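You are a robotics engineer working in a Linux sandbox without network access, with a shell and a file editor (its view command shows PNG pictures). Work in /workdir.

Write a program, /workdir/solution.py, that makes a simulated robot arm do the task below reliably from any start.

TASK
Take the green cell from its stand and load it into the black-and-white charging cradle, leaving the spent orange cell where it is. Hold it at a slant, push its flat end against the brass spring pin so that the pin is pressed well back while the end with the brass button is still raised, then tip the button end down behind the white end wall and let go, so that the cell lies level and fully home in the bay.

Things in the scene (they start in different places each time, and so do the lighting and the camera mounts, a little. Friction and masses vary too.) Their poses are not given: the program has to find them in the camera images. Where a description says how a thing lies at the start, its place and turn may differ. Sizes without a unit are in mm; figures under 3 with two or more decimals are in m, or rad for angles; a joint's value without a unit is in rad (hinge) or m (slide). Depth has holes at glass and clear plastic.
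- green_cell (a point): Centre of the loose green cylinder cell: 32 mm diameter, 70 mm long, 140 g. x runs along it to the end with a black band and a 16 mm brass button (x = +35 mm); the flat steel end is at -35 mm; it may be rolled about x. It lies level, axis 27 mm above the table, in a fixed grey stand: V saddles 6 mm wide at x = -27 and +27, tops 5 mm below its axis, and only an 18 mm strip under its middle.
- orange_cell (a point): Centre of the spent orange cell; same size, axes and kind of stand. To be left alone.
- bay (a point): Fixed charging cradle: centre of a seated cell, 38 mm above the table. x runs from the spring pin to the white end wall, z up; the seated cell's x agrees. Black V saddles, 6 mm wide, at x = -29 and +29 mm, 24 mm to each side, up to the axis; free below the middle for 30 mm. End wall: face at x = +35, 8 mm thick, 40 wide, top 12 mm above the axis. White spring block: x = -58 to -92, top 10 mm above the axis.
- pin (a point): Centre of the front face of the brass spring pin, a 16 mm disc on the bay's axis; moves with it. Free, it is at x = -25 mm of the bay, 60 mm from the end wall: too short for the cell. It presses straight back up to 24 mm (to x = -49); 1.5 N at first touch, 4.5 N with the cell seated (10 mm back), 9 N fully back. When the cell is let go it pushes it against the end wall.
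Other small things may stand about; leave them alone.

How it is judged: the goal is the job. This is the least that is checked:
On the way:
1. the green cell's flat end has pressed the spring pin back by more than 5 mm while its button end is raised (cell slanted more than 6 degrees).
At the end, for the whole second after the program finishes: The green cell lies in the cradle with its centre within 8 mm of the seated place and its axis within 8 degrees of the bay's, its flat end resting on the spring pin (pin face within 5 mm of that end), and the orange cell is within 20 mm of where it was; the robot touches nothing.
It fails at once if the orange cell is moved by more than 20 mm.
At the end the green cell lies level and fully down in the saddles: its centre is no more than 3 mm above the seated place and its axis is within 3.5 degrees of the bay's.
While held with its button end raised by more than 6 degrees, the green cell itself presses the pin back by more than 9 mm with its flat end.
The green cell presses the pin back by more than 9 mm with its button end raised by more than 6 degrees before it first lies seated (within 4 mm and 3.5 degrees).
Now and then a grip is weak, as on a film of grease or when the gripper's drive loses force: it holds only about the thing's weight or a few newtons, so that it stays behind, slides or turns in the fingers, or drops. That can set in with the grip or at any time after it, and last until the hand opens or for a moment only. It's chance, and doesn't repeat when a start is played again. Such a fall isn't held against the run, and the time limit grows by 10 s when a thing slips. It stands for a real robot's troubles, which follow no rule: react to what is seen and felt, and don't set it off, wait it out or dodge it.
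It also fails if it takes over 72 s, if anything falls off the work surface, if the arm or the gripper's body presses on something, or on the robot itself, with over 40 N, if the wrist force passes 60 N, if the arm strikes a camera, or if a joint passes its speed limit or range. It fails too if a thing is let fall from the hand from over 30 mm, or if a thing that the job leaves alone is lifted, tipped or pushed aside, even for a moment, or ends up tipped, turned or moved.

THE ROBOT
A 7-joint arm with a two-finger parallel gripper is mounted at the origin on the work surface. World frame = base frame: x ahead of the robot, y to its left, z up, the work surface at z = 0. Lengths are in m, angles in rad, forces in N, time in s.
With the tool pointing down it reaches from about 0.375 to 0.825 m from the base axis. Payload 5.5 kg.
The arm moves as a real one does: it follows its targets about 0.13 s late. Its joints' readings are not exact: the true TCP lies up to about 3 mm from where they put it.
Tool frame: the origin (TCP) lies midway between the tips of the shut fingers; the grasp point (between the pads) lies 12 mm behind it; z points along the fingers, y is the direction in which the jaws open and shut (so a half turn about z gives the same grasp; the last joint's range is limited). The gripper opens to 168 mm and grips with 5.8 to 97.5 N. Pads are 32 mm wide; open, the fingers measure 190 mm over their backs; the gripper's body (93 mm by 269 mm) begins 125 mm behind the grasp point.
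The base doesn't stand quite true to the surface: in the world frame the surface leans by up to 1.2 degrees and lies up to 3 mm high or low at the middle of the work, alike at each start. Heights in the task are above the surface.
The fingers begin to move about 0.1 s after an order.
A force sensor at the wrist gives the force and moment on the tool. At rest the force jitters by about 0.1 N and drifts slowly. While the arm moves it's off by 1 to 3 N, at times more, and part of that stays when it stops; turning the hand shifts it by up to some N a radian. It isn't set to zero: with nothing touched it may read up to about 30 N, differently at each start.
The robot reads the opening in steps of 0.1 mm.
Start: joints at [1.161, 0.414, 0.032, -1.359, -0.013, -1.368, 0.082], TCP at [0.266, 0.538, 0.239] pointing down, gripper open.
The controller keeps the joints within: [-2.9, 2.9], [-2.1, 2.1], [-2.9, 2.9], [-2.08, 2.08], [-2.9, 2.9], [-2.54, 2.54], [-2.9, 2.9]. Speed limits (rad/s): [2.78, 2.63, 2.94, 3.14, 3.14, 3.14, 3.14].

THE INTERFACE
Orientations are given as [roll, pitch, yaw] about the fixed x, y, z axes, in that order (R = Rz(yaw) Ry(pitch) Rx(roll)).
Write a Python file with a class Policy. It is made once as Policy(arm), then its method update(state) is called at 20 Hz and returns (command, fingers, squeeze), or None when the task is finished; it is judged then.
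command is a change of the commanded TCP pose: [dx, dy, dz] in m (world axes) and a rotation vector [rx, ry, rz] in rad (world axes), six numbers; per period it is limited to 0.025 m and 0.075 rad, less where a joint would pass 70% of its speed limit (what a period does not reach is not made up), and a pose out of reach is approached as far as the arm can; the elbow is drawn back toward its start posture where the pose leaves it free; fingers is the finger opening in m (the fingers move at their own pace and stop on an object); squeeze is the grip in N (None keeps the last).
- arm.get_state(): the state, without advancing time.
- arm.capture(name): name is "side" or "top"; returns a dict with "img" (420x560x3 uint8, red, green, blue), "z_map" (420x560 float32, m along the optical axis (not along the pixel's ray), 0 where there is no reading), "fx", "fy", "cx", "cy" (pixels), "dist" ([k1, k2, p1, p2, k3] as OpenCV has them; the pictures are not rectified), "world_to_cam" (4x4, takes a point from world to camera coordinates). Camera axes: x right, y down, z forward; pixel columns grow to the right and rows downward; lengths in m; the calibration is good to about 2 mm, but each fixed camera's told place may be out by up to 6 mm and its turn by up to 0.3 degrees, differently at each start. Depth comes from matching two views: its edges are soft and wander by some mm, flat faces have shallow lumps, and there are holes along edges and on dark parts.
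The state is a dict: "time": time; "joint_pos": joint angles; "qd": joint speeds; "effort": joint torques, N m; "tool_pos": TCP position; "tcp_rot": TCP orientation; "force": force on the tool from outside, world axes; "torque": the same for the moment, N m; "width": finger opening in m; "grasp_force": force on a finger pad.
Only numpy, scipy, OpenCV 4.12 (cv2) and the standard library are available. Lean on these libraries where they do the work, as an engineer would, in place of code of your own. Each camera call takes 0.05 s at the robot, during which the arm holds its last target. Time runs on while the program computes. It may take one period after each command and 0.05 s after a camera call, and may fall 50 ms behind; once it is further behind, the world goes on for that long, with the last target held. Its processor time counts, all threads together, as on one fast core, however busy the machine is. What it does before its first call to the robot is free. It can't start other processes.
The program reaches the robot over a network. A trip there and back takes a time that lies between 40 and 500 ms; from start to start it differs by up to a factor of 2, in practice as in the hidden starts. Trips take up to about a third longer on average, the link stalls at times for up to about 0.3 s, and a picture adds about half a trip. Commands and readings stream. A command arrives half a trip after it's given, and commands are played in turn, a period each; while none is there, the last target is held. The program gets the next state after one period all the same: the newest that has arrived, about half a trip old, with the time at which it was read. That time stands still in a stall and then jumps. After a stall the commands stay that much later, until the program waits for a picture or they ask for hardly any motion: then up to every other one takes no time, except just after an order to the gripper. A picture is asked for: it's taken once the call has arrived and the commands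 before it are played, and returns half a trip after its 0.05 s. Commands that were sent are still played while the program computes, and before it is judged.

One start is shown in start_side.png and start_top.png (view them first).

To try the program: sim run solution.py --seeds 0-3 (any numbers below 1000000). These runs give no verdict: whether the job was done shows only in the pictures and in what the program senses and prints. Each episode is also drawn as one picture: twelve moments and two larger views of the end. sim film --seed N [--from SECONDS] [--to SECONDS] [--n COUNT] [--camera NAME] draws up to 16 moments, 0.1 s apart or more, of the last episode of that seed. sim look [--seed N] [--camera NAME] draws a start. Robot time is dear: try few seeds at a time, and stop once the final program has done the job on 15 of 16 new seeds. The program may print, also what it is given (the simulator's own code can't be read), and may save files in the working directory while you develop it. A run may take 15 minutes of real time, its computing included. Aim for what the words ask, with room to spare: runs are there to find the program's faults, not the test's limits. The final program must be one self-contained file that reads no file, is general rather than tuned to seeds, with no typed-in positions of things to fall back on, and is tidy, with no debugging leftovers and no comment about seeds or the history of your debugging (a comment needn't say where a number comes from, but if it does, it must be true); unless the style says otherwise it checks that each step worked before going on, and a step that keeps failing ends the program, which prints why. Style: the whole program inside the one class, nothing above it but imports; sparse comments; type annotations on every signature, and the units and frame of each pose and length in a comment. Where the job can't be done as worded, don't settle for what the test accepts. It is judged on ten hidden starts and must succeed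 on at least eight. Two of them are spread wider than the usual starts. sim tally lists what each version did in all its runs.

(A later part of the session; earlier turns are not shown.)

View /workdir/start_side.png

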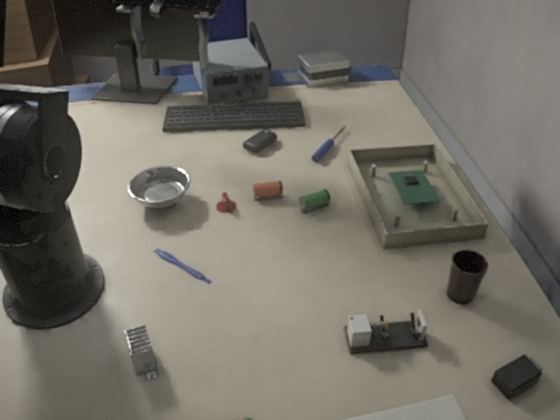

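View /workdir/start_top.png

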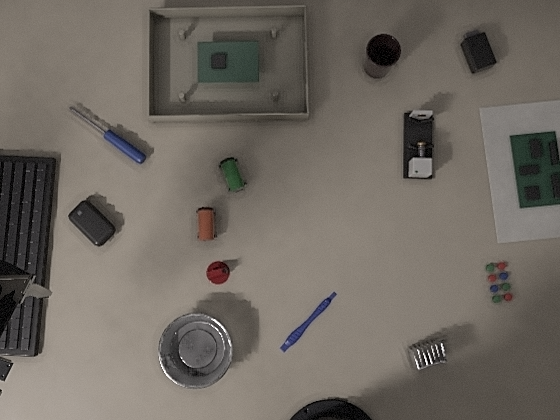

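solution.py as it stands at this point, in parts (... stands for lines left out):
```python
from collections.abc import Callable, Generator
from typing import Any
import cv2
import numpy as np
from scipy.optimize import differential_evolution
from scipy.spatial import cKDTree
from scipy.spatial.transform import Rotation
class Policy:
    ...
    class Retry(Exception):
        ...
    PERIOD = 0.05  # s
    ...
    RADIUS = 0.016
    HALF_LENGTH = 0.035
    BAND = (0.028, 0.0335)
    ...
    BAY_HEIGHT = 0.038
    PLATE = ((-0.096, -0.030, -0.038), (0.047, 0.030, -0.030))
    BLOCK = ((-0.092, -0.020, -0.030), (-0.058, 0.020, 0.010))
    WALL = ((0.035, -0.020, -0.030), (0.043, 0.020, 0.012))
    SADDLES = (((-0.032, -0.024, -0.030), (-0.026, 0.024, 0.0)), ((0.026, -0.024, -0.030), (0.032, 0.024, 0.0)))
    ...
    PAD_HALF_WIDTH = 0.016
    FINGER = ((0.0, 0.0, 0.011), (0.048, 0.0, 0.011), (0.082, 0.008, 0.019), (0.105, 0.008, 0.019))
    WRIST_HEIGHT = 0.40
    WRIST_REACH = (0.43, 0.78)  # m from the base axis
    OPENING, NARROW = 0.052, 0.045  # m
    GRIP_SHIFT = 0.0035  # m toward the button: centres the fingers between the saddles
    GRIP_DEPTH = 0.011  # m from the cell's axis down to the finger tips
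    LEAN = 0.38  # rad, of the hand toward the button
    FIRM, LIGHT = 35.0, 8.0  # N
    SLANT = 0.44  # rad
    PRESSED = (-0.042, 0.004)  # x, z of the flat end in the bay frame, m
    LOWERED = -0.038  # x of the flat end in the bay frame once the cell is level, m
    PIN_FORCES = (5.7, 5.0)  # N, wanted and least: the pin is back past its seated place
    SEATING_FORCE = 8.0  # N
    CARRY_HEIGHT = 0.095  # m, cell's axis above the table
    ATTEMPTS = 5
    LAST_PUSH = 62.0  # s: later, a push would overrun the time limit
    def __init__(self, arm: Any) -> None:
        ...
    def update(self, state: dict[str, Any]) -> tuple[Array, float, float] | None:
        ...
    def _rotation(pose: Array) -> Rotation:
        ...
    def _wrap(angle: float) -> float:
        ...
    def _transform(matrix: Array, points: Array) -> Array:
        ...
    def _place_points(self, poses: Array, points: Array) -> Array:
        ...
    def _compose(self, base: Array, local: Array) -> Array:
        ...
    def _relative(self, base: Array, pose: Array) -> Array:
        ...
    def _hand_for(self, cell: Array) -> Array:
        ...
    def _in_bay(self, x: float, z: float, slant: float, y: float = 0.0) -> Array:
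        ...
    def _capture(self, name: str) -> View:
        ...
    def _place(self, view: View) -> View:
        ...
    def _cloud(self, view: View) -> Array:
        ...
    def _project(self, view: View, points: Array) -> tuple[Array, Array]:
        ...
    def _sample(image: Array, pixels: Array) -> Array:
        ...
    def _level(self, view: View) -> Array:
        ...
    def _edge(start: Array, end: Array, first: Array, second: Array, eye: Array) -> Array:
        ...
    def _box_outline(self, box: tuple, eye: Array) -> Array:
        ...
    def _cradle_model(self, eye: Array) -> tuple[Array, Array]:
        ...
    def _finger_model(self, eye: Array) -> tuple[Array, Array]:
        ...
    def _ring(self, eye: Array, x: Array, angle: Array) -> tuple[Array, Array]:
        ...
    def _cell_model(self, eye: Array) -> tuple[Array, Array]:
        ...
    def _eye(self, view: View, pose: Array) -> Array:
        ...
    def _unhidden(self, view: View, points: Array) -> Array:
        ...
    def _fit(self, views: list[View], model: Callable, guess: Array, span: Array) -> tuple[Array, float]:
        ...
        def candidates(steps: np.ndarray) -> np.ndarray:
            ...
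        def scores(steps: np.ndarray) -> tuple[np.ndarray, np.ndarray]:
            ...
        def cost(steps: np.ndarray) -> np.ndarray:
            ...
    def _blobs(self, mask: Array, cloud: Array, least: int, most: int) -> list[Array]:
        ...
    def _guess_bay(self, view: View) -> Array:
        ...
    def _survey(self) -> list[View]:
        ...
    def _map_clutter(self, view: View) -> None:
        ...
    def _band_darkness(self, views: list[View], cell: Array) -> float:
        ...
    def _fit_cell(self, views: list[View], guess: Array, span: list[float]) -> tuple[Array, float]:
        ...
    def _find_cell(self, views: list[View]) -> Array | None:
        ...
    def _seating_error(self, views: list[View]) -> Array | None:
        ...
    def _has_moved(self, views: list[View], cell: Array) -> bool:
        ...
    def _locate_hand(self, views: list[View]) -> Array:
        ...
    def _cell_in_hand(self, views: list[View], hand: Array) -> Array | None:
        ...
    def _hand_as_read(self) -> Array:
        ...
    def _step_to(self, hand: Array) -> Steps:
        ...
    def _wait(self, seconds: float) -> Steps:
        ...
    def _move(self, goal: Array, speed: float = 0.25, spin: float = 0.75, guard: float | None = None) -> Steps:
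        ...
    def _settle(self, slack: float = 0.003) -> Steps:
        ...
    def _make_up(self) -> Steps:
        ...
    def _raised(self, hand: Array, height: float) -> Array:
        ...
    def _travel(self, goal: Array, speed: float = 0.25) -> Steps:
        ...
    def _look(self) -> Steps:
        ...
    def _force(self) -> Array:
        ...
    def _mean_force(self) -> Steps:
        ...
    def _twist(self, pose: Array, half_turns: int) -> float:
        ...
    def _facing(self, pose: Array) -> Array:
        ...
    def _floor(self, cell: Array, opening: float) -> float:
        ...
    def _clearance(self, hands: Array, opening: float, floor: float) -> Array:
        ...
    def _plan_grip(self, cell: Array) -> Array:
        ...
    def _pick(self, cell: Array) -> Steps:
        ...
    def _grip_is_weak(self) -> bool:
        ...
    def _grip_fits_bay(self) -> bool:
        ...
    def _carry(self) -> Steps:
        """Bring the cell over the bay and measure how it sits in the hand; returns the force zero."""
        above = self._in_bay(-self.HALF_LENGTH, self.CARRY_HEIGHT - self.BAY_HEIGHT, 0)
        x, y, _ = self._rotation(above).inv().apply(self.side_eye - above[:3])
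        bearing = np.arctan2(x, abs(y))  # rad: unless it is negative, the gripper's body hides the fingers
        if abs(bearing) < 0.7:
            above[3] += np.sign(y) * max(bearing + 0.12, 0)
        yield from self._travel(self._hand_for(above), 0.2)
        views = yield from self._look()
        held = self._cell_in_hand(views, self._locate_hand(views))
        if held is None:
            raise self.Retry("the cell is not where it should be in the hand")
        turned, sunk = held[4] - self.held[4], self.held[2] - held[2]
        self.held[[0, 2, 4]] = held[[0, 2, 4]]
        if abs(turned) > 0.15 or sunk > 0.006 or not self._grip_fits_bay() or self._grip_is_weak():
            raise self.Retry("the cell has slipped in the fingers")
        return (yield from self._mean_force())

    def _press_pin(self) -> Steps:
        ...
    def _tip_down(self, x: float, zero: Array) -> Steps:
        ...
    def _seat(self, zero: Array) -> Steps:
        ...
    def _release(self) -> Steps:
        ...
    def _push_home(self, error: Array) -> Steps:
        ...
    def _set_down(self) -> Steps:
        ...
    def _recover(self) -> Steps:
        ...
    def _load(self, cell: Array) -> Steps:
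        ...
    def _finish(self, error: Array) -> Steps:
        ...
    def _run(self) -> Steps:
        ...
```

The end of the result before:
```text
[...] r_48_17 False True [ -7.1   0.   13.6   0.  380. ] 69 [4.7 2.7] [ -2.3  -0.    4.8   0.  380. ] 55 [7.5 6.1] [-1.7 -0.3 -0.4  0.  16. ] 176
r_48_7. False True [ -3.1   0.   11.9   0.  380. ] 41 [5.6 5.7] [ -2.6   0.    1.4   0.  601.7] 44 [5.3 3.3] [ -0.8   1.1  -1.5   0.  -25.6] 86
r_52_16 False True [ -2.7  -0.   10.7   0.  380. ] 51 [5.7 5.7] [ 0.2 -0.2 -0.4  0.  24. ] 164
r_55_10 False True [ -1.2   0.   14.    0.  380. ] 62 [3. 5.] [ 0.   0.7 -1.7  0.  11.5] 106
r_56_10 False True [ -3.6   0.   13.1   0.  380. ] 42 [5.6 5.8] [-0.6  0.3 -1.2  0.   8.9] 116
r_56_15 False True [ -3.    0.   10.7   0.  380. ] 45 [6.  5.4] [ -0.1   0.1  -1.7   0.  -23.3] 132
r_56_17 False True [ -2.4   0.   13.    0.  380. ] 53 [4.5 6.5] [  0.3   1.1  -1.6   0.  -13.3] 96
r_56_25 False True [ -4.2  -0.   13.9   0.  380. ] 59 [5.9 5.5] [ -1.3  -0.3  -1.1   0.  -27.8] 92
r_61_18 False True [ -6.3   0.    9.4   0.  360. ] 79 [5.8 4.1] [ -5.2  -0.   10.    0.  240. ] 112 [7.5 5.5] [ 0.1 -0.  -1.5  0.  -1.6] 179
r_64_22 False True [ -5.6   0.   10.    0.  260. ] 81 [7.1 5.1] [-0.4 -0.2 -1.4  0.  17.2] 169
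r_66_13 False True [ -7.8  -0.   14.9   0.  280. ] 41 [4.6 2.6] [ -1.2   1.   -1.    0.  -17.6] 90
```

```bash
cd /workdir; sed -i 's/above\[3\] += np.sign(y) \* max/above[3] -= np.sign(y) * max/' solution.py; awk 'length>120{print FILENAME": "FNR}' solution.py; cat -n solution.py | sed -n 1,400p
```

```bash
cd /workdir; cat -n solution.py | sed -n '400,$p'
```

```text
     1	from collections.abc import Callable, Generator
     2	from typing import Any
     3	
     4	import cv2
     5	import numpy as np
     6	from scipy.optimize import differential_evolution
     7	from scipy.spatial import cKDTree
     8	from scipy.spatial.transform import Rotation
     9	
    10	
    11	class Policy:
    12	    """Loads the green cell into the charging cradle.
    13	
    14	    Units are m, rad, N and s. The table frame is the world frame levelled so that the
    15	    surface is z = 0. A pose is [x, y, z, yaw, pitch] in the table frame as the cameras
    16	    see it, with positive pitch raising the body's +x end. The hand's origin is the TCP;
    17	    its z runs up the fingers and its x toward the button end of the cell it takes.
    18	    """
    19	
    20	    Array = np.ndarray
    21	    View = dict[str, Any]
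    22	    Steps = Generator[np.ndarray, None, Any]
    23	
    24	    class Retry(Exception):
    25	        """A step did not work, and the cell has to be taken anew."""
    26	
    27	    PERIOD = 0.05  # s
    28	
    29	    # Cell frame, m.
    30	    RADIUS = 0.016
    31	    HALF_LENGTH = 0.035
    32	    BAND = (0.028, 0.0335)
    33	
    34	    # Bay frame, m. Boxes are (low corner, high corner).
    35	    BAY_HEIGHT = 0.038
    36	    PLATE = ((-0.096, -0.030, -0.038), (0.047, 0.030, -0.030))
    37	    BLOCK = ((-0.092, -0.020, -0.030), (-0.058, 0.020, 0.010))
    38	    WALL = ((0.035, -0.020, -0.030), (0.043, 0.020, 0.012))
    39	    SADDLES = (((-0.032, -0.024, -0.030), (-0.026, 0.024, 0.0)), ((0.026, -0.024, -0.030), (0.032, 0.024, 0.0)))
    40	
    41	    # Hand frame, m. The profile is (height above the tip, inner face, back), from the pad.
    42	    PAD_HALF_WIDTH = 0.016
    43	    FINGER = ((0.0, 0.0, 0.011), (0.048, 0.0, 0.011), (0.082, 0.008, 0.019), (0.105, 0.008, 0.019))
    44	    WRIST_HEIGHT = 0.40
    45	    WRIST_REACH = (0.43, 0.78)  # m from the base axis
    46	
    47	    OPENING, NARROW = 0.052, 0.045  # m
    48	    GRIP_SHIFT = 0.0035  # m toward the button: centres the fingers between the saddles
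    49	    GRIP_DEPTH = 0.011  # m from the cell's axis down to the finger tips
    50	    LEAN = 0.38  # rad, of the hand toward the button
    51	    FIRM, LIGHT = 35.0, 8.0  # N
    52	    SLANT = 0.44  # rad
    53	    PRESSED = (-0.042, 0.004)  # x, z of the flat end in the bay frame, m
    54	    LOWERED = -0.038  # x of the flat end in the bay frame once the cell is level, m
    55	    PIN_FORCES = (5.7, 5.0)  # N, wanted and least: the pin is back past its seated place
    56	    SEATING_FORCE = 8.0  # N
    57	    CARRY_HEIGHT = 0.095  # m, cell's axis above the table
    58	    ATTEMPTS = 5
    59	    LAST_PUSH = 62.0  # s: later, a push would overrun the time limit
    60	
    61	    def __init__(self, arm: Any) -> None:
    62	        self.arm = arm
    63	        self.state: dict[str, Any] = {}
    64	        self.fingers = self.OPENING
    65	        self.squeeze = self.FIRM
    66	        self.rays: dict[str, np.ndarray] = {}
    67	        self.levelling = {"top": np.eye(4), "side": np.eye(4)}  # told world to table frame
    68	        self.table = np.eye(4)  # robot's world to table frame
    69	        self.offset = np.zeros(3)  # TCP as seen minus TCP as read, m, table frame
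    70	        self.half_turns = 0  # hand yaw minus tool yaw, in half turns
    71	        self.hand = np.zeros(5)  # commanded pose of the hand
    72	        self.held = np.zeros(5)  # pose of the cell in the hand frame
    73	        self.holding = False
    74	        self.script = self._run()
    75	
    76	    def update(self, state: dict[str, Any]) -> tuple[Array, float, float] | None:
    77	        self.state = state
    78	        try:
    79	            return next(self.script), self.fingers, self.squeeze
    80	        except StopIteration:
    81	            print("Done: the cell lies seated in the cradle.")
    82	        except RuntimeError as error:
    83	            print(f"Stopped: {error}.")
    84	        return None
    85	
    86	    # Geometry
    87	
    88	    @staticmethod
    89	    def _rotation(pose: Array) -> Rotation:
    90	        return Rotation.from_euler("yz", np.stack([-pose[..., 4], pose[..., 3]], axis=-1))
    91	
    92	    @staticmethod
    93	    def _wrap(angle: float) -> float:
    94	        return (angle + np.pi) % (2 * np.pi) - np.pi
    95	
    96	    @staticmethod
    97	    def _transform(matrix: Array, points: Array) -> Array:
    98	        return points @ matrix[:3, :3].T + matrix[:3, 3]
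    99	
   100	    def _place_points(self, poses: Array, points: Array) -> Array:
   101	        """Table-frame places of body-frame points, for one pose or a stack of poses."""
   102	        return points @ np.swapaxes(self._rotation(poses).as_matrix(), -1, -2) + poses[..., None, :3]
   103	
   104	    def _compose(self, base: Array, local: Array) -> Array:
   105	        """Table-frame pose of `local`, given in the frame of a base of nearly its yaw."""
   106	        return base + np.r_[self._rotation(base).apply(local[:3]), local[3:]]
   107	
   108	    def _relative(self, base: Array, pose: Array) -> Array:
   109	        """The inverse of _compose: `pose` in the frame of `base`."""
   110	        gap = pose - base
   111	        return np.r_[self._rotation(base).inv().apply(gap[:3]), self._wrap(gap[3]), gap[4]]
   112	
   113	    def _hand_for(self, cell: Array) -> Array:
   114	        """Hand pose that puts the held cell at pose `cell`."""
   115	        hand = cell - np.r_[0, 0, 0, self.held[3:]]
   116	        hand[:3] -= self._rotation(hand).apply(self.held[:3])
   117	        return hand
   118	
   119	    def _in_bay(self, x: float, z: float, slant: float, y: float = 0.0) -> Array:
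   120	        """Cell pose with its flat end at x, y, z (m, bay frame) and slanted by `slant` (rad)."""
   121	        reach = self.HALF_LENGTH
   122	        local = np.array([x + reach * np.cos(slant), y, z + reach * np.sin(slant), 0, slant])
   123	        return self._compose(self.bay, local)
   124	
   125	    # Cameras
   126	
   127	    def _capture(self, name: str) -> View:
   128	        view = dict(self.arm.capture(name), name=name)
   129	        if name not in self.rays:
   130	            rows, cols = view["z_map"].shape
   131	            pixels = np.mgrid[:cols, :rows].T.reshape(-1, 1, 2).astype(np.float32)
   132	            matrix = np.array([[view["fx"], 0, view["cx"]], [0, view["fy"], view["cy"]], [0, 0, 1]])
   133	            flat = cv2.undistortPoints(pixels, matrix, np.asarray(view["dist"]))
   134	            self.rays[name] = np.dstack([flat.reshape(rows, cols, 2), np.ones((rows, cols))])
   135	        image = view["img"].astype(np.float32)
   136	        red, green, blue = cv2.split(cv2.GaussianBlur(image, (0, 0), 0.6))
   137	        tint = (green - np.maximum(red, blue)) / (red + green + blue + 40)
   138	        # Glare washes the colour out, so greenness is taken as a share of the greenest spot nearby.
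   139	        view["green"] = tint / np.maximum(cv2.blur(cv2.dilate(tint, np.ones((21, 21))), (9, 9)), 0.05)
   140	        # Blur mixes light linearly, so edges are located with the gamma undone.
   141	        view["light"] = cv2.GaussianBlur((cv2.cvtColor(image, cv2.COLOR_RGB2GRAY) / 255) ** 2, (0, 0), 0.5) + 0.01
   142	        view["shade"] = np.log(view["light"]) / 2
   143	        view["ambient"] = cv2.blur(cv2.dilate(view["light"], np.ones((7, 7))), (7, 7))
   144	        return self._place(view)
   145	
   146	    def _place(self, view: View) -> View:
   147	        view["to_table"] = self.levelling[view["name"]] @ np.linalg.inv(view["world_to_cam"])
   148	        view["to_camera"] = np.linalg.inv(view["to_table"])
   149	        return view
   150	
   151	    def _cloud(self, view: View) -> Array:
   152	        """Table-frame point of each pixel, m; NaN where there is no depth."""
   153	        depth = np.where(view["z_map"] > 0, view["z_map"], np.nan)
   154	        return self._transform(view["to_table"], self.rays[view["name"]] * depth[..., None])
   155	
   156	    def _project(self, view: View, points: Array) -> tuple[Array, Array]:
   157	        """Pixels and depths (m) of table-frame points; batched, unlike cv2.projectPoints."""
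   158	        x, y, z = np.moveaxis(self._transform(view["to_camera"], points), -1, 0)
   159	        x, y = x / z, y / z
   160	        k1, k2, p1, p2, k3 = view["dist"]
   161	        r2 = x * x + y * y
   162	        gain = 1 + r2 * (k1 + r2 * (k2 + r2 * k3)) + 2 * (p1 * y + p2 * x)
   163	        u = (x * gain + p2 * r2) * view["fx"] + view["cx"]
   164	        v = (y * gain + p1 * r2) * view["fy"] + view["cy"]
   165	        return np.stack([u, v], axis=-1), z
   166	
   167	    @staticmethod
   168	    def _sample(image: Array, pixels: Array) -> Array:
   169	        if pixels.size == 0:
   170	            return np.zeros(pixels.shape[:-1])
   171	        grid = pixels.astype(np.float32).reshape(-1, *pixels.shape[-2:])
   172	        values = cv2.remap(image, grid, None, cv2.INTER_LINEAR, borderMode=cv2.BORDER_REPLICATE)
   173	        return values.reshape(pixels.shape[:-1])
   174	
   175	    def _level(self, view: View) -> Array:
   176	        """Transform from this camera's told world to the table frame, from a plane fit."""
   177	        points = self._cloud(view)[::3, ::3].reshape(-1, 3)
   178	        reach = np.hypot(points[:, 0], points[:, 1])
   179	        points = points[(points[:, 0] > 0.3) & (reach < 0.8) & (np.abs(points[:, 2]) < 0.03)]
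   180	        if len(points) < 500:
   181	            raise RuntimeError(f"the {view['name']} camera does not see the table")
   182	        design = np.c_[points[:, :2], np.ones(len(points))]
   183	        keep = np.ones(len(points), bool)
   184	        for band in (0.008, 0.005, 0.004, 0.004):
   185	            plane = np.linalg.lstsq(design[keep], points[keep, 2], rcond=None)[0]
   186	            keep = np.abs(design @ plane - points[:, 2]) < band
   187	        matrix = np.eye(4)
   188	        matrix[:3, :3] = Rotation.align_vectors([0, 0, 1], [-plane[0], -plane[1], 1])[0].as_matrix()
   189	        matrix[2, 3] = -plane[2]
   190	        return matrix
   191	
   192	    # Models: from the eye's place in the body frame they give the outline (rows of point,
   193	    # tangent, outward direction, and 1 if it borders on green) and points on faces that
   194	    # the eye sees squarely, all in m.
   195	
   196	    @staticmethod
   197	    def _edge(start: Array, end: Array, first: Array, second: Array, eye: Array) -> Array:
   198	        """Outline rows of the edge between faces with these normals, if it is a silhouette."""
   199	        length = np.linalg.norm(end - start)
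   200	        if (first @ (eye - start)) * (second @ (eye - start)) > 0:
   201	            return np.empty((0, 10))
   202	        count = int(length / 0.004) + 1
   203	        points = np.linspace(start, end, 2 * count + 1)[1::2]
   204	        return np.c_[points, np.tile(np.r_[(end - start) / length, first + second, 0], (count, 1))]
   205	
   206	    def _box_outline(self, box: tuple, eye: Array) -> Array:
   207	        corners, axes, rows = np.array(box), np.eye(3), []
   208	        for along, a, b in ((0, 1, 2), (1, 2, 0), (2, 0, 1)):
   209	            for i, j in np.ndindex(2, 2):
   210	                ends = corners.copy()
   211	                ends[:, a], ends[:, b] = corners[i, a], corners[j, b]
   212	                rows.append(self._edge(*ends, (2 * i - 1) * axes[a], (2 * j - 1) * axes[b], eye))
   213	        return np.vstack(rows)
   214	
   215	    def _cradle_model(self, eye: Array) -> tuple[Array, Array]:
   216	        plate = self._box_outline(self.PLATE, eye)
   217	        white = np.vstack([self._box_outline(box, eye) for box in (self.BLOCK, self.WALL)])
   218	        return np.vstack([plate, white]), np.empty((0, 3))
   219	
   220	    def _finger_model(self, eye: Array) -> tuple[Array, Array]:
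   221	        x, y, z = np.eye(3)
   222	        half, rows, faces = self.PAD_HALF_WIDTH, [], [np.empty((0, 3))]
   223	        for side in (-1, 1):
   224	            for column, normal in ((1, -side * y), (2, side * y)):
   225	                spine = [side * (self.state["width"] / 2 + knot[column]) * y + knot[0] * z for knot in self.FINGER]
   226	                rows.append(self._edge(spine[0] - half * x, spine[0] + half * x, normal, -z, eye))
   227	                for low, high in zip(spine, spine[1:]):
   228	                    rows += [self._edge(low + half * s, high + half * s, normal, s, eye) for s in (x, -x)]
   229	                if column == 2 and normal @ eye > 0.35 * np.linalg.norm(eye):
   230	                    middle = np.vstack([np.linspace(spine[0] + 0.014 * z, spine[1], 10), np.linspace(*spine[1:3], 5)])
   231	                    faces += [middle + shift * x for shift in (-0.005, 0, 0.005)]
   232	            for s in (x, -x):
   233	                tip = [half * s + side * (self.state["width"] / 2 + gap) * y for gap in self.FINGER[0][1:]]
   234	                rows.append(self._edge(*tip, s, -z, eye))
   235	        return np.vstack(rows), np.vstack(faces)
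   236	
   237	    def _ring(self, eye: Array, x: Array, angle: Array) -> tuple[Array, Array]:
   238	        """Points and normals on the cell's sleeve; angle 0 (rad) faces the eye."""
   239	        x, angle = (a.ravel() for a in np.meshgrid(x, np.arctan2(eye[2], eye[1]) + angle))
   240	        normals = np.c_[np.zeros_like(x), np.cos(angle), np.sin(angle)]
   241	        return self.RADIUS * normals + np.outer(x, [1, 0, 0]), normals
   242	
   243	    def _cell_model(self, eye: Array) -> tuple[Array, Array]:
   244	        axis, flat, band = np.array([1.0, 0, 0]), -self.HALF_LENGTH, self.BAND[0]
   245	        limbs = np.array([-1, 1]) * np.pi / 2
   246	        points, normals = self._ring(eye, np.linspace(flat + 0.003, band - 0.003, 20), limbs)
   247	        rows = [np.c_[points, np.tile(axis, (len(points), 1)), normals, np.ones(len(points))]]
   248	        near = np.linspace(-1.1, 1.1, 12)
   249	        arcs = [(flat, near, 1), (band, near, 1), (self.BAND[1], near, 1)]
   250	        if abs(eye[0]) > 0.25 * np.linalg.norm(eye):
   251	            arcs.append((flat if eye[0] < 0 else self.BAND[1], near + np.pi, 0))
   252	        for x, angles, green in arcs:
   253	            points, normals = self._ring(eye, np.array([x]), angles)
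   254	            rows.append(np.c_[points, np.cross(axis, normals), np.tile([np.sign(x), 0, 0, green], (len(points), 1))])
   255	        faces, _ = self._ring(eye, np.linspace(flat + 0.006, band - 0.003, 12), np.array([-0.35, 0, 0.35]))
   256	        return np.vstack(rows), faces
   257	
   258	    def _eye(self, view: View, pose: Array) -> Array:
   259	        return self._rotation(pose).inv().apply(view["to_table"][:3, 3] - pose[:3])
   260	
   261	    def _unhidden(self, view: View, points: Array) -> Array:
   262	        pixels, depth = self._project(view, points)
   263	        seen = self._sample(view["z_map"], np.round(pixels))
   264	        inside = np.all((pixels > 1) & (pixels < np.array(view["z_map"].shape[::-1]) - 2), axis=-1)
   265	        return inside & ((seen == 0) | (seen > depth - 0.035))
   266	
   267	    def _fit(self, views: list[View], model: Callable, guess: Array, span: Array) -> tuple[Array, float]:
   268	        """Pose within guess +- span whose outline best fits the pictures, and its support.
   269	
   270	        The span is along the body's own axes. The support sums the outline's edge strength,
   271	        about 1 for each point on a clear edge.
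   272	        """
   273	        rotation, terms = self._rotation(guess), []
   274	        for view in views:
   275	            outline, faces = model(self._eye(view, guess))
   276	            outline = outline[self._unhidden(view, self._place_points(guess, outline[:, :3]))]
   277	            faces = faces[self._unhidden(view, self._place_points(guess, faces))]
   278	            if len(outline) < 8:
   279	                continue
   280	            points = self._place_points(guess, outline[:, :3])
   281	            pixels = self._project(view, points)[0]
   282	            tangent, outward = (
   283	                self._project(view, points + 1e-3 * rotation.apply(outline[:, k:k + 3]))[0] - pixels for k in (3, 6)
   284	            )
   285	            normal = tangent[:, ::-1] * [1, -1] / np.linalg.norm(tangent, axis=1, keepdims=True)
   286	            normal *= np.sign(np.sum(normal * outward, axis=1, keepdims=True))
   287	            terms.append((view, np.vstack([outline[:, :3], faces]), normal, outline[:, 9] > 0))
   288	        if not terms:
   289	            return guess, 0.0
   290	        free = span > 0
   291	
   292	        def candidates(steps: np.ndarray) -> np.ndarray:
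   293	            shifts = np.zeros((steps.shape[1], 5))
   294	            shifts[:, free] = steps.T * span[free]
   295	            return guess + np.c_[rotation.apply(shifts[:, :3]), shifts[:, 3:]]
   296	
   297	        def scores(steps: np.ndarray) -> tuple[np.ndarray, np.ndarray]:
   298	            poses = candidates(steps)
   299	            edges, surfaces = 0.0, 0.0
   300	            for view, body, normal, green in terms:
   301	                pixels, depth = self._project(view, self._place_points(poses, body))
   302	                rim, face = pixels[:, :len(normal)], pixels[:, len(normal):]
   303	                inner, outer = rim - 0.7 * normal, rim + 0.7 * normal
   304	                step = np.abs(self._sample(view["light"], inner) - self._sample(view["light"], outer))
   305	                step /= 0.12 * self._sample(view["ambient"], rim)
   306	                if green.any():
   307	                    near, far, deep = (self._sample(view["green"], p) for p in (inner, outer, rim - 2 * normal))
   308	                    step = np.where(green, (step + np.maximum(near - far, 0) / 0.22) * np.clip(deep / 0.3, 0, 1), step)
   309	                edges += np.sum(np.log1p(step), axis=1)
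   310	                miss = self._sample(view["z_map"], face) - depth[:, len(normal):]
   311	                surfaces += np.sum(np.exp(-0.5 * (miss / 0.005) ** 2), axis=1)
   312	            return edges, surfaces
   313	
   314	        def cost(steps: np.ndarray) -> np.ndarray:
   315	            edges, surfaces = scores(steps)
   316	            return np.sum(steps ** 2, axis=0) - edges - 1.5 * surfaces
   317	
   318	        best = differential_evolution(
   319	            cost, [(-1, 1)] * free.sum(), popsize=24, maxiter=45, tol=5e-4, mutation=(0.4, 0.8), recombination=0.9,
   320	            polish=False, vectorized=True, updating="deferred", rng=0, x0=np.zeros(free.sum()),
   321	        ).x[:, None]
   322	        return candidates(best)[0], float(scores(best)[0][0])
   323	
   324	    # Finding things
   325	
   326	    def _blobs(self, mask: Array, cloud: Array, least: int, most: int) -> list[Array]:
   327	        """Table-frame points of each patch of the mask with a pixel count in this range."""
   328	        _, labels, stats, _ = cv2.connectedComponentsWithStats(mask.astype(np.uint8))
   329	        sizes = stats[:, cv2.CC_STAT_AREA]
   330	        return [cloud[labels == i] for i in np.flatnonzero((sizes >= least) & (sizes <= most)) if i]
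   331	
   332	    def _guess_bay(self, view: View) -> Array:
   333	        """Rough bay pose: a white block and a white wall at the ends of a black plate."""
   334	        cloud = self._cloud(view)
   335	        block_x, block_z = (self.BLOCK[0][0] + self.BLOCK[1][0]) / 2, self.BLOCK[1][2]
   336	        floor = self.PLATE[1][2]
   337	        block = [(block_x + x, y, block_z) for x in (-0.008, 0.008) for y in (-0.01, 0.01)]
   338	        wall = [(0.039, y, self.WALL[1][2]) for y in (-0.012, -0.004, 0.004, 0.012)]
   339	        plate = [(x, y, floor) for x in (-0.045, -0.015, 0.0, 0.015) for y in (-0.018, 0.018)]
   340	        body = np.array(block + wall + plate)
   341	        yaws = np.arange(-np.pi, np.pi, 0.03)
   342	        best, best_score = None, 0.0
   343	        tall = np.abs(cloud[..., 2] - self.BAY_HEIGHT - block_z) < 0.009
   344	        for blob in self._blobs(tall, cloud, 100, 900):
   345	            poses = np.zeros((len(yaws), 5))
   346	            poses[:, :2] = blob[:, :2].mean(axis=0) - block_x * np.c_[np.cos(yaws), np.sin(yaws)]
   347	            poses[:, 2], poses[:, 3] = self.BAY_HEIGHT, yaws
   348	            pixels, depth = self._project(view, self._place_points(poses, body))
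   349	            shape = np.exp(-np.abs(self._sample(view["z_map"], pixels) - depth) / 0.015).mean(axis=1)
   350	            light = self._sample(view["shade"], pixels)
   351	            white = np.minimum(light[:, :4].mean(axis=1), light[:, 4:8].mean(axis=1))
   352	            score = shape * (white - light[:, 8:].mean(axis=1))
   353	            if score.max() > best_score:
   354	                best, best_score = poses[score.argmax()], score.max()
   355	        if best_score < 0.25:
   356	            raise RuntimeError("the cradle was not found")
   357	        return best
   358	
   359	    def _survey(self) -> list[View]:
   360	        """Level both cameras, find the bay, and shift the cameras to agree on it."""
   361	        views = [self._capture(name) for name in self.levelling]
   362	        for view in views:
   363	            self.levelling[view["name"]] = self._level(view)
   364	            self._place(view)
   365	        matrices = np.array(list(self.levelling.values()))
   366	        self.table = matrices.mean(axis=0)
   367	        self.table[:3, :3] = Rotation.from_matrix(matrices[:, :3, :3]).mean().as_matrix()
   368	
   369	        guess, poses = self._guess_bay(views[0]), []
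   370	        for view, reach in zip(views, (0.008, 0.024)):
   371	            rough, _ = self._fit([view], self._cradle_model, guess, np.array([reach, reach, 0, 0.12, 0]))
   372	            guess, support = self._fit([view], self._cradle_model, rough, np.array([0.003, 0.003, 0, 0.03, 0]))
   373	            if support < 50:
   374	                raise RuntimeError(f"the cradle's outline is unclear in the {view['name']} picture")
   375	            poses.append(guess)
   376	        self.bay = np.mean(poses, axis=0)
   377	        for view, pose in zip(views, poses):
   378	            self.levelling[view["name"]][:2, 3] += self.bay[:2] - pose[:2]
   379	            self._place(view)
   380	        self.side_eye = views[1]["to_table"][:3, 3]
   381	        return views
   382	
   383	    def _map_clutter(self, view: View) -> None:
   384	        """Note the points that stand above the table, and those of them clear of depth edges."""
   385	        cloud = self._cloud(view)
   386	        height = cv2.medianBlur(np.nan_to_num(cloud[..., 2]).astype(np.float32), 5)
   387	        points = np.dstack([cloud[..., :2], height])
   388	        raised = (height > 0.004) & np.isfinite(cloud[..., 2])
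   389	        self.clutter = points[raised][::3]
   390	        self.tops = points[raised & (cv2.morphologyEx(height, cv2.MORPH_GRADIENT, np.ones((3, 3))) < 0.004)]
   391	
   392	    def _band_darkness(self, views: list[View], cell: Array) -> float:
   393	        """How much darker than the sleeve the cell gets near its +x end, in log brightness."""
   394	        contrasts = []
   395	        for view in views:
   396	            stations = np.linspace(self.BAND[0] - 0.010, self.BAND[1] + 0.002, 12)
   397	            points, _ = self._ring(self._eye(view, cell), stations, np.linspace(-0.5, 0.5, 5))
   398	            points = self._place_points(cell, points)
   399	            if self._unhidden(view, points).mean() > 0.8:
   400	                profile = self._sample(view["shade"], self._project(view, points)[0]).reshape(5, -1).mean(axis=0)
```

```text
   400	                profile = self._sample(view["shade"], self._project(view, points)[0]).reshape(5, -1).mean(axis=0)
   401	                contrasts.append(profile[:3].mean() - profile.min())
   402	        return float(np.mean(contrasts)) if contrasts else 0.0
   403	
   404	    def _fit_cell(self, views: list[View], guess: Array, span: list[float]) -> tuple[Array, float]:
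   405	        rough, _ = self._fit(views, self._cell_model, guess, np.array(span))
   406	        return self._fit(views, self._cell_model, rough, np.array(span) / 3)
   407	
   408	    def _find_cell(self, views: list[View]) -> Array | None:
   409	        """Pose of the green cell, searched for over the whole table."""
   410	        found = []
   411	        for view in views:
   412	            cloud = self._cloud(view)
   413	            mask = cv2.erode((view["green"] > 0.38).astype(np.uint8), np.ones((3, 3))) > 0
   414	            for blob in self._blobs(mask & (cloud[..., 2] > 0.012) & (cloud[..., 2] < 0.11), cloud, 90, 1000):
   415	                centre = blob.mean(axis=0)
   416	                _, spread, axes = np.linalg.svd(blob - centre, full_matrices=False)
   417	                length, breadth = spread[:2] * np.sqrt(12 / len(blob))
   418	                if not (0.04 < length < 0.085 and 0.014 < breadth < 0.045):
   419	                    continue
   420	                sight = view["to_table"][:3, 3] - centre
   421	                centre -= 0.7 * self.RADIUS * sight / np.linalg.norm(sight)
   422	                guess = np.r_[centre, np.arctan2(axes[0, 1], axes[0, 0]), np.arcsin(axes[0, 2])]
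   423	                found.append(self._fit_cell(views, guess, [0.009, 0.009, 0.009, 0.3, 0.3]))
   424	        cell, support = max(found, key=lambda item: item[1], default=(None, 0))
   425	        if support < 95:
   426	            return None
   427	        turned = self._compose(cell, np.array([self.BAND[1] - self.HALF_LENGTH, 0, 0, np.pi, -2 * cell[4]]))
   428	        if np.linalg.norm((cell - self.bay)[:2]) < 0.045 and abs(np.cos(cell[3] - self.bay[3])) > 0.8:
   429	            # The band does not show against the black cradle; a cell in it lies as it was brought.
   430	            cell = max(cell, turned, key=lambda pose: np.cos(pose[3] - self.bay[3]))
   431	        else:
   432	            cell = max(cell, turned, key=lambda pose: self._band_darkness(views, pose))
   433	        return self._fit(views, self._cell_model, cell, np.array([0.005, 0.003, 0.003, 0.1, 0.1]))[0]
   434	
   435	    def _seating_error(self, views: list[View]) -> Array | None:
   436	        """Pose of the cell in the bay frame, or None if it is not between pin and wall."""
   437	        cell, support = self._fit_cell(views, self.bay, [0.012, 0.002, 0.012, 0, 0.35])
   438	        error = self._relative(self.bay, cell)
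   439	        return error if support > 50 and abs(error[0]) < 0.005 and error[2] < 0.009 and abs(error[4]) < 0.22 else None
   440	
   441	    def _has_moved(self, views: list[View], cell: Array) -> bool:
   442	        """Whether this pose is in plain view and the cell is not at it."""
   443	        surfaces = (self._place_points(cell, self._cell_model(self._eye(view, cell))[1]) for view in views)
   444	        if not any(self._unhidden(view, points).mean() > 0.7 for view, points in zip(views, surfaces)):
   445	            return False
   446	        seen, support = self._fit(views, self._cell_model, cell, np.array([0.012, 0.012, 0.004, 0, 0]))
   447	        return support < 20 or np.linalg.norm((seen - cell)[:3]) > 0.007
   448	
   449	    def _locate_hand(self, views: list[View]) -> Array:
   450	        """Pose of the hand by its fingers in the pictures; updates the offset from the readings."""
   451	        hand, reach = self._hand_as_read(), 0.008 if self.offset.any() else 0.013
   452	        seen, support = self._fit(views, self._finger_model, hand, np.array([reach, reach, 0.7 * reach, 0, 0]))
   453	        if support < 30:
   454	            return hand
   455	        self.offset += (seen - hand)[:3]
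   456	        self.hand[:3] += (seen - hand)[:3]
   457	        return seen
   458	
   459	    def _cell_in_hand(self, views: list[View], hand: Array) -> Array | None:
   460	        """Pose of the held cell in the hand frame, or None if too little of it shows.
   461	
   462	        So little shows that a turn in the fingers is believed only if it fits clearly better.
   463	        """
   464	        guess = self._compose(hand, self.held)
   465	        cell, support = self._fit_cell(views, guess, [0.014, 0, 0.012, 0, 0])
   466	        turned, better = self._fit_cell(views, guess, [0.014, 0, 0.012, 0, 0.5])
   467	        if better > 1.2 * support and abs(turned[4] - guess[4]) > 0.15:
   468	            cell, support = turned, better
   469	        return self._relative(hand, cell) if support > 25 else None
   470	
   471	    # Motion
   472	
   473	    def _hand_as_read(self) -> Array:
   474	        axis = self.table[:3, :3] @ Rotation.from_euler("xyz", self.state["tcp_rot"]).apply([1, 0, 0])
   475	        axis *= (-1) ** self.half_turns
   476	        position = self._transform(self.table, np.asarray(self.state["tool_pos"])) + self.offset
   477	        yaw = self.hand[3] + self._wrap(np.arctan2(axis[1], axis[0]) - self.hand[3])
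   478	        return np.r_[position, yaw, np.arcsin(axis[2])]
   479	
   480	    def _step_to(self, hand: Array) -> Steps:
   481	        """Command one period's motion to a nearby hand pose."""
   482	        if self.holding and self.state["width"] < 1.6 * self.RADIUS:
   483	            self.holding = False
   484	            raise self.Retry("the cell left the fingers")
   485	        to_world = Rotation.from_matrix(self.table[:3, :3].T)
   486	        tool = to_world * self._rotation(hand) * Rotation.from_euler("xz", [np.pi, np.pi * self.half_turns])
   487	        command = np.r_[to_world.apply((hand - self.hand)[:3]), (tool * self.tool.inv()).as_rotvec()]
   488	        self.hand, self.tool = hand.copy(), tool
   489	        yield command
   490	
   491	    def _wait(self, seconds: float) -> Steps:
   492	        for _ in range(round(seconds / self.PERIOD)):
   493	            yield from self._step_to(self.hand)
   494	
   495	    def _move(self, goal: Array, speed: float = 0.25, spin: float = 0.75, guard: float | None = None) -> Steps:
   496	        """Go straight to a hand pose at mean speeds (m/s, rad/s); `guard` is a force limit, N."""
   497	        start, force = self.hand.copy(), np.array(self.state["force"])
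   498	        gap = goal - start
   499	        duration = max(np.linalg.norm(gap[:3]) / speed, np.linalg.norm(gap[3:]) / spin)
   500	        count = int(duration / self.PERIOD) + 3
   501	        for share in (1 - np.cos(np.linspace(0, np.pi, count + 1)[1:])) / 2:
   502	            yield from self._step_to(start + share * gap)
   503	            if guard is not None and np.linalg.norm(self.state["force"] - force) > guard:
   504	                yield from self._move(self._hand_as_read(), 0.3)
   505	                raise self.Retry("the hand met an obstacle")
   506	
   507	    def _settle(self, slack: float = 0.003) -> Steps:
   508	        """Wait until the readings show the hand at rest within `slack` (m) of its target."""
   509	        for _ in range(24):
   510	            before = self.state
   511	            yield from self._step_to(self.hand)
   512	            moved = np.linalg.norm(np.subtract(self.state["tool_pos"], before["tool_pos"]))
   513	            resting = moved < 0.005 * (self.state["time"] - before["time"])
   514	            if resting and np.linalg.norm((self._hand_as_read() - self.hand)[:3]) < slack:
   515	                return
   516	
   517	    def _make_up(self) -> Steps:
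   518	        """In free space, make up for what the controller clipped from the last move."""
   519	        for _ in range(3):
   520	            yield from self._settle()
   521	            goal, reached = self.hand, self._hand_as_read()
   522	            if np.linalg.norm((goal - reached)[:3]) < 0.003 and np.abs(goal - reached)[3:].max() < 0.015:
   523	                return
   524	            self.hand, self.tool = reached, Rotation.from_euler("xyz", self.state["tcp_rot"])
   525	            yield from self._move(goal, 0.1, 0.3)
   526	        raise RuntimeError("the arm cannot reach its pose")
   527	
   528	    def _raised(self, hand: Array, height: float) -> Array:
   529	        return np.r_[hand[:2], max(hand[2], height), hand[3:]]
   530	
   531	    def _travel(self, goal: Array, speed: float = 0.25) -> Steps:
   532	        """Rise clear of what stands along the way, cross over, and come down to the goal."""
   533	        path = np.linspace(self.hand[:2], goal[:2], 30)
   534	        below = self.clutter[(cKDTree(path).query(self.clutter[:, :2])[0] < 0.055) & (self.clutter[:, 2] < 0.14), 2]
   535	        height = max(below.max(initial=0) + 0.03, self.CARRY_HEIGHT - self.GRIP_DEPTH)
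   536	        if self.hand[2] < height - 0.005:
   537	            yield from self._move(self._raised(self.hand, height), 0.12)
   538	        yield from self._move(self._raised(goal, height), speed)
   539	        yield from self._move(goal, 0.12)
   540	        yield from self._make_up()
   541	
   542	    def _look(self) -> Steps:
   543	        views = [self._capture(name) for name in self.levelling]
   544	        yield from self._wait(0.05)
   545	        return views
   546	
   547	    def _force(self) -> Array:
   548	        """Wrist force along the bay's axes, N, not zeroed."""
   549	        return self._rotation(self.bay).inv().apply(self.table[:3, :3] @ self.state["force"])
   550	
   551	    def _mean_force(self) -> Steps:
   552	        readings = []
   553	        for _ in range(4):
   554	            yield from self._step_to(self.hand)
   555	            readings.append(self._force())
   556	        return np.mean(readings, axis=0)
   557	
   558	    # The job
   559	
   560	    def _twist(self, pose: Array, half_turns: int) -> float:
   561	        """Tool yaw from the radial direction at this pose, rad: about the last joint's angle."""
   562	        return self._wrap(pose[3] - np.pi * half_turns - np.arctan2(pose[1], pose[0]))
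   563	
   564	    def _facing(self, pose: Array) -> Array:
   565	        """The same pose with its yaw on the branch that the last joint can turn to."""
   566	        yaw = np.arctan2(pose[1], pose[0]) + self._twist(pose, self.half_turns) + np.pi * self.half_turns
   567	        return np.r_[pose[:3], yaw, pose[4]]
   568	
   569	    def _floor(self, cell: Array, opening: float) -> float:
   570	        """Height (m) of what lies under the fingers beside the cell at this opening (m)."""
   571	        x, y, _ = np.abs(Rotation.from_euler("z", -cell[3]).apply(self.tops - cell[:3])).T
   572	        under = self.tops[(x < 0.022) & (y > 0.024) & (y < opening / 2 + 0.014), 2]
   573	        return float(np.percentile(under, 80)) if len(under) > 8 else 0.0
   574	
   575	    def _clearance(self, hands: Array, opening: float, floor: float) -> Array:
   576	        """Least gap (m) from the fingers at each hand pose to the cradle or a floor of this height (m)."""
   577	        half = self.PAD_HALF_WIDTH
   578	        profile = [(x, 0) for x in np.linspace(-half, half, 7)]
   579	        profile += [(x, z) for x in (-half, half) for z in (0.006, 0.012, 0.018, 0.024)]
   580	        sweep = np.linspace(self.RADIUS, opening / 2 + self.FINGER[0][2], 4)
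   581	        points = np.array([(x, y, z) for x, z in profile for y in (*sweep, *-sweep)])
   582	        points = self._place_points(hands, points)
   583	        gaps = [points[..., 2] - floor]
   584	        points = (points - self.bay[:3]) @ self._rotation(self.bay).as_matrix()
   585	        for low, high in (self.PLATE, self.BLOCK, self.WALL, *self.SADDLES):
   586	            gaps.append(np.maximum(low - points, points - high).max(axis=-1))
   587	        return np.min(gaps, axis=(0, 2))
   588	
   589	    def _plan_grip(self, cell: Array) -> Array:
   590	        """Choose the grip and the opening, and return the hand pose that takes the cell.
   591	
   592	        The hand leans toward the button end: it then stands about upright when the cell is
   593	        slanted, and leaves the cell in view of the side camera when it is level.
   594	        """
   595	        turns = min((0, 1), key=lambda n: max(abs(self._twist(pose, n)) for pose in (cell, self.bay)))
   596	        if turns != self.half_turns:
   597	            self.hand[3:] = self.hand[3] + np.pi * (turns - self.half_turns), -self.hand[4]
   598	            self.half_turns = turns
   599	        self.bay, cell = self._facing(self.bay), self._facing(cell)
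   600	        self.fingers = self.NARROW if self._floor(cell, self.OPENING) > 0 else self.OPENING
   601	
   602	        options = np.meshgrid(np.arange(-0.5, 0.51, 0.02), np.linspace(0.003, self.GRIP_DEPTH, 9), [0, self.GRIP_SHIFT])
   603	        pitch, depth, shift = (option.ravel() for option in options)
   604	        lean, nil = cell[4] - pitch, np.zeros_like(pitch)
   605	        held = np.c_[-shift * np.cos(lean), nil, depth - shift * np.sin(lean), nil, lean]
   606	        hands = cell - np.c_[nil, nil, nil, nil, lean]
   607	        hands[:, :3] -= self._rotation(hands).apply(held[:, :3])
   608	
   609	        cost = np.abs(lean - self.LEAN) + 50 * (self.GRIP_DEPTH - depth) + 60 * (self.GRIP_SHIFT - shift)
   610	        cost += 500 * np.maximum(0.004 - self._clearance(hands, self.fingers, self._floor(cell, self.fingers)), 0)
   611	        for pose, tilt in ((cell, pitch), (self.bay, self.SLANT - lean), (self.bay, -lean)):
   612	            heading = np.array([np.cos(pose[3]), np.sin(pose[3])])
   613	            reach = np.linalg.norm(pose[:2] - np.outer(self.WRIST_HEIGHT * np.sin(tilt), heading), axis=1)
   614	            strain = np.abs(reach - np.clip(reach, *self.WRIST_REACH))
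   615	            cost += 4 * strain + 100 * strain ** 2
   616	        cost += 20 * np.maximum(np.abs(lean) - 0.6, 0)
   617	        self.held = held[cost.argmin()]
   618	        return hands[cost.argmin()]
   619	
   620	    def _pick(self, cell: Array) -> Steps:
   621	        self.squeeze = self.LIGHT
   622	        if abs(cell[4]) < 0.12:
   623	            cell = np.r_[cell[:4], 0.0]  # a nearly level cell is resting level
   624	        grip = self._plan_grip(cell)
   625	        cell = self._facing(cell)
   626	        yield from self._travel(self._raised(grip, cell[2] + 0.06), 0.3)
   627	        views = yield from self._look()
   628	        self._locate_hand(views)
   629	        if self._has_moved(views, cell):
   630	            raise self.Retry("the cell has moved")
   631	        yield from self._move(self._raised(grip, grip[2] + 0.028), 0.06)
   632	        yield from self._move(grip, 0.025, guard=8)
   633	        yield from self._settle()
   634	
   635	        self.fingers = 0.0
   636	        for _ in range(30):
   637	            yield from self._wait(0.05)
   638	            if self.state["grasp_force"] > 0.5 * self.LIGHT or self.state["width"] < self.RADIUS:
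   639	                break
   640	        self.squeeze = self.FIRM
   641	        for _ in range(14):
   642	            yield from self._wait(0.05)
   643	            if self.state["grasp_force"] > 0.6 * self.FIRM:
   644	                break
   645	        if abs(self.state["width"] - 2 * self.RADIUS) > 0.002 or self._grip_is_weak():
   646	            width, force = self.state["width"], self.state["grasp_force"]
   647	            raise self.Retry(f"no firm grip on the cell ({width * 1000:.1f} mm, {force:.0f} N)")
   648	        self.holding = True
   649	
   650	    def _grip_is_weak(self) -> bool:
   651	        return self.state["grasp_force"] < 0.35 * self.FIRM
   652	
   653	    def _grip_fits_bay(self) -> bool:
   654	        """Whether the fingers, as they hold the cell, pass between the saddles."""
   655	        hands = np.array([self._hand_for(self._in_bay(x, 0, 0)) for x in (self.LOWERED - 0.001, self.LOWERED + 0.001)])
   656	        return self._clearance(hands, self.NARROW, 0).min() > 0.001
   657	
   658	    def _carry(self) -> Steps:
   659	        """Bring the cell over the bay and measure how it sits in the hand; returns the force zero."""
   660	        above = self._in_bay(-self.HALF_LENGTH, self.CARRY_HEIGHT - self.BAY_HEIGHT, 0)
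   661	        x, y, _ = self._rotation(above).inv().apply(self.side_eye - above[:3])
   662	        bearing = np.arctan2(x, abs(y))  # rad: unless it is negative, the gripper's body hides the fingers
   663	        if abs(bearing) < 0.7:
   664	            above[3] -= np.sign(y) * max(bearing + 0.12, 0)
   665	        yield from self._travel(self._hand_for(above), 0.2)
   666	        views = yield from self._look()
   667	        held = self._cell_in_hand(views, self._locate_hand(views))
   668	        if held is None:
   669	            raise self.Retry("the cell is not where it should be in the hand")
   670	        turned, sunk = held[4] - self.held[4], self.held[2] - held[2]
   671	        self.held[[0, 2, 4]] = held[[0, 2, 4]]
   672	        if abs(turned) > 0.15 or sunk > 0.006 or not self._grip_fits_bay() or self._grip_is_weak():
   673	            raise self.Retry("the cell has slipped in the fingers")
   674	        return (yield from self._mean_force())
   675	
   676	    def _press_pin(self) -> Steps:
   677	        """Slide the slanted cell down its own axis until the pin is well back."""
   678	        x, z = self.PRESSED
   679	        run = 0.023  # m along the bay
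   680	        start = self._in_bay(x + run, z + run * np.tan(self.SLANT), self.SLANT)
   681	        yield from self._move(self._hand_for(start), 0.06, 0.45)
   682	        yield from self._make_up()
   683	        zero = yield from self._mean_force()
   684	        for extra, needed in zip((0.0, 0.003), self.PIN_FORCES):
   685	            yield from self._move(self._hand_for(self._in_bay(x - extra, z, self.SLANT)), 0.025, guard=22)
   686	            yield from self._wait(0.4)
   687	            yield from self._settle(0.005)
   688	            push = ((yield from self._mean_force()) - zero)[0]
   689	            if push > needed and not self._grip_is_weak():
   690	                return x - extra
   691	        raise self.Retry(f"the grip gave way or the pin was missed ({push:.1f} N from the pin)")
   692	
   693	    def _tip_down(self, x: float, zero: Array) -> Steps:
   694	        """Pivot about the flat end, at x (m, bay frame), until the cell is level above the saddles."""
   695	        force = self._force()
   696	        for share in (1 - np.cos(np.linspace(0, np.pi, 37)[1:])) / 2:
   697	            cell = self._in_bay(x + (self.LOWERED - x) * share ** 3, self.PRESSED[1], self.SLANT * (1 - share))
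   698	            yield from self._step_to(self._hand_for(cell))
   699	            if np.linalg.norm(self._force() - force) > 22:
   700	                raise self.Retry("the cell caught on the cradle")
   701	        yield from self._wait(0.3)
   702	        yield from self._settle(0.005)
   703	        push, _, upward = (yield from self._mean_force()) - zero
   704	        if push > 3.5 and upward < 6:
   705	            return
   706	        held = self._cell_in_hand((yield from self._look()), self._hand_as_read())
   707	        if held is not None and (np.linalg.norm((held - self.held)[:3]) > 0.007 or abs(held - self.held)[4] > 0.15):
   708	            self.held[[0, 2, 4]] = held[[0, 2, 4]]
   709	            raise self.Retry("the cell did not go down behind the wall")
   710	
   711	    def _seat(self, zero: Array) -> Steps:
   712	        """Feel the cell down to the bottom of the saddles, gripped lightly so that it levels.
   713	
   714	        The hand yields sideways but never upward: with the link's delay it would bounce.
   715	        """
   716	        self.squeeze = self.LIGHT
   717	        start, shift, calm = self.hand.copy(), np.zeros(3), 0  # shift: m, bay frame
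   718	        deepest = -0.013
   719	        for _ in range(120):
   720	            _, sideways, upward = self._force() - zero
   721	            speed = np.clip([0.0007 * sideways, 0.0005 * (upward - self.SEATING_FORCE)], -0.0035, [0.0035, 0])  # m/s
   722	            shift[1:] = np.clip(shift[1:] + self.PERIOD * speed, [-0.009, deepest], 0.009)
   723	            yield from self._step_to(start + np.r_[self._rotation(self.bay).apply(shift), 0, 0])
   724	            down = upward > 0.75 * self.SEATING_FORCE or shift[2] <= deepest
   725	            calm = calm + 1 if down and abs(sideways) < max(1.2, 0.17 * upward) else 0
   726	            if calm == 7:
   727	                return
   728	        print("The saddles were not felt clearly; the picture will decide.")
   729	
   730	    def _release(self) -> Steps:
   731	        self.holding = False
   732	        self.fingers = self.NARROW
   733	        for _ in range(30):
   734	            yield from self._wait(0.05)
   735	            if self.state["width"] > self.fingers - 0.004:
   736	                break
   737	        yield from self._move(self._raised(self.hand, 0.15), 0.1)
   738	
   739	    def _push_home(self, error: Array) -> Steps:
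   740	        """Press a cell that hangs at this pose in the bay frame down with the shut fingers."""
   741	        self.fingers, self.squeeze = 0.0, self.LIGHT
   742	        top = self.RADIUS + max(error[2], 0) + self.PAD_HALF_WIDTH * abs(error[4])
   743	        yield from self._travel(self._facing(self.bay) + [0, 0, top + 0.015, 0, 0])
   744	        yield from self._move(self.hand - [0, 0, 0.011, 0, 0], 0.02)
   745	        zero = yield from self._mean_force()
   746	        while self.hand[2] > self.bay[2] + self.RADIUS - 0.006 and (self._force() - zero)[2] < 7:
   747	            yield from self._step_to(self.hand - [0, 0, 0.002 * self.PERIOD, 0, 0])
   748	        yield from self._move(self._raised(self.hand, 0.15), 0.12)
   749	
   750	    def _set_down(self) -> Steps:
   751	        """Lay the held cell on a clear patch of the table near the cradle."""
   752	        spots = self.bay[:2] + np.mgrid[-0.2:0.2:0.01, -0.2:0.2:0.01].reshape(2, -1).T
   753	        reach = np.linalg.norm(spots, axis=1)
   754	        room = np.minimum(cKDTree(self.clutter[:, :2]).query(spots)[0], 0.08)
   755	        merit = room - 0.1 * np.linalg.norm(spots - self.hand[:2], axis=1) - np.abs(reach - np.clip(reach, 0.45, 0.62))
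   756	        hand = np.r_[spots[merit.argmax()], 0, self.hand[3], np.clip(-self.held[4], -0.4, 0.4)]
   757	        cell = self._compose(hand, self.held)
   758	        underside = cell[2] - self.RADIUS * np.cos(cell[4]) - self.HALF_LENGTH * abs(np.sin(cell[4]))
   759	        hand[2] = 0.002 - min(underside, -self.PAD_HALF_WIDTH * abs(np.sin(hand[4])) - 0.001)
   760	        yield from self._travel(self._raised(hand, hand[2] + 0.015), 0.15)
   761	        self.squeeze = self.LIGHT
   762	        yield from self._move(hand, 0.025, guard=15)
   763	        yield from self._settle()
   764	
   765	    def _recover(self) -> Steps:
   766	        """Get the hand empty and clear after a step has failed."""
   767	        try:
   768	            if self.holding:
   769	                yield from self._set_down()
   770	        except self.Retry as reason:
   771	            print(f"While setting the cell down, {reason}.")
   772	        yield from self._release()
   773	
   774	    def _load(self, cell: Array) -> Steps:
   775	        yield from self._pick(cell)
   776	        zero = yield from self._carry()
   777	        pressed = yield from self._press_pin()
   778	        yield from self._tip_down(pressed, zero)
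   779	        yield from self._seat(zero)
   780	        yield from self._release()
   781	        return self._seating_error((yield from self._look()))
   782	
   783	    def _finish(self, error: Array) -> Steps:
   784	        """See to it that a cell at this pose in the bay frame is fully down."""
   785	        if error[2] < 0.001 and abs(error[4]) < 0.05:
   786	            return
   787	        for _ in range(2):
   788	            if self.state["time"] > self.LAST_PUSH:
   789	                break
   790	            yield from self._push_home(error)
   791	            error = self._seating_error((yield from self._look()))
   792	            if error is None:
   793	                break
   794	            if error[2] < 0.002 and abs(error[4]) < 0.06:
   795	                return
   796	        raise RuntimeError("the cell went into the cradle but is not seen fully down")
   797	
   798	    def _run(self) -> Steps:
   799	        views = self._survey()
   800	        self.tool = Rotation.from_euler("xyz", self.state["tcp_rot"])
   801	        self.hand = self._hand_as_read()
   802	        home = self.hand.copy()
   803	        for attempt in range(1, self.ATTEMPTS + 1):
   804	            self._map_clutter(views[0])
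   805	            try:
   806	                cell = self._find_cell(views)
   807	                if cell is None:
   808	                    raise self.Retry("the green cell was not found")
   809	                error = yield from self._load(cell)
   810	            except self.Retry as reason:
   811	                print(f"Attempt {attempt}: {reason}.")
   812	                error = None
   813	                yield from self._recover()
   814	            if error is None:
   815	                yield from self._travel(home + [0, 0, 0, np.pi * self.half_turns, 0], 0.4)
   816	                views = yield from self._look()
   817	                error = self._seating_error(views)
   818	            if error is not None:
   819	                return (yield from self._finish(error))
   820	        raise RuntimeError(f"the cell is not in the cradle after {self.ATTEMPTS} attempts")
```

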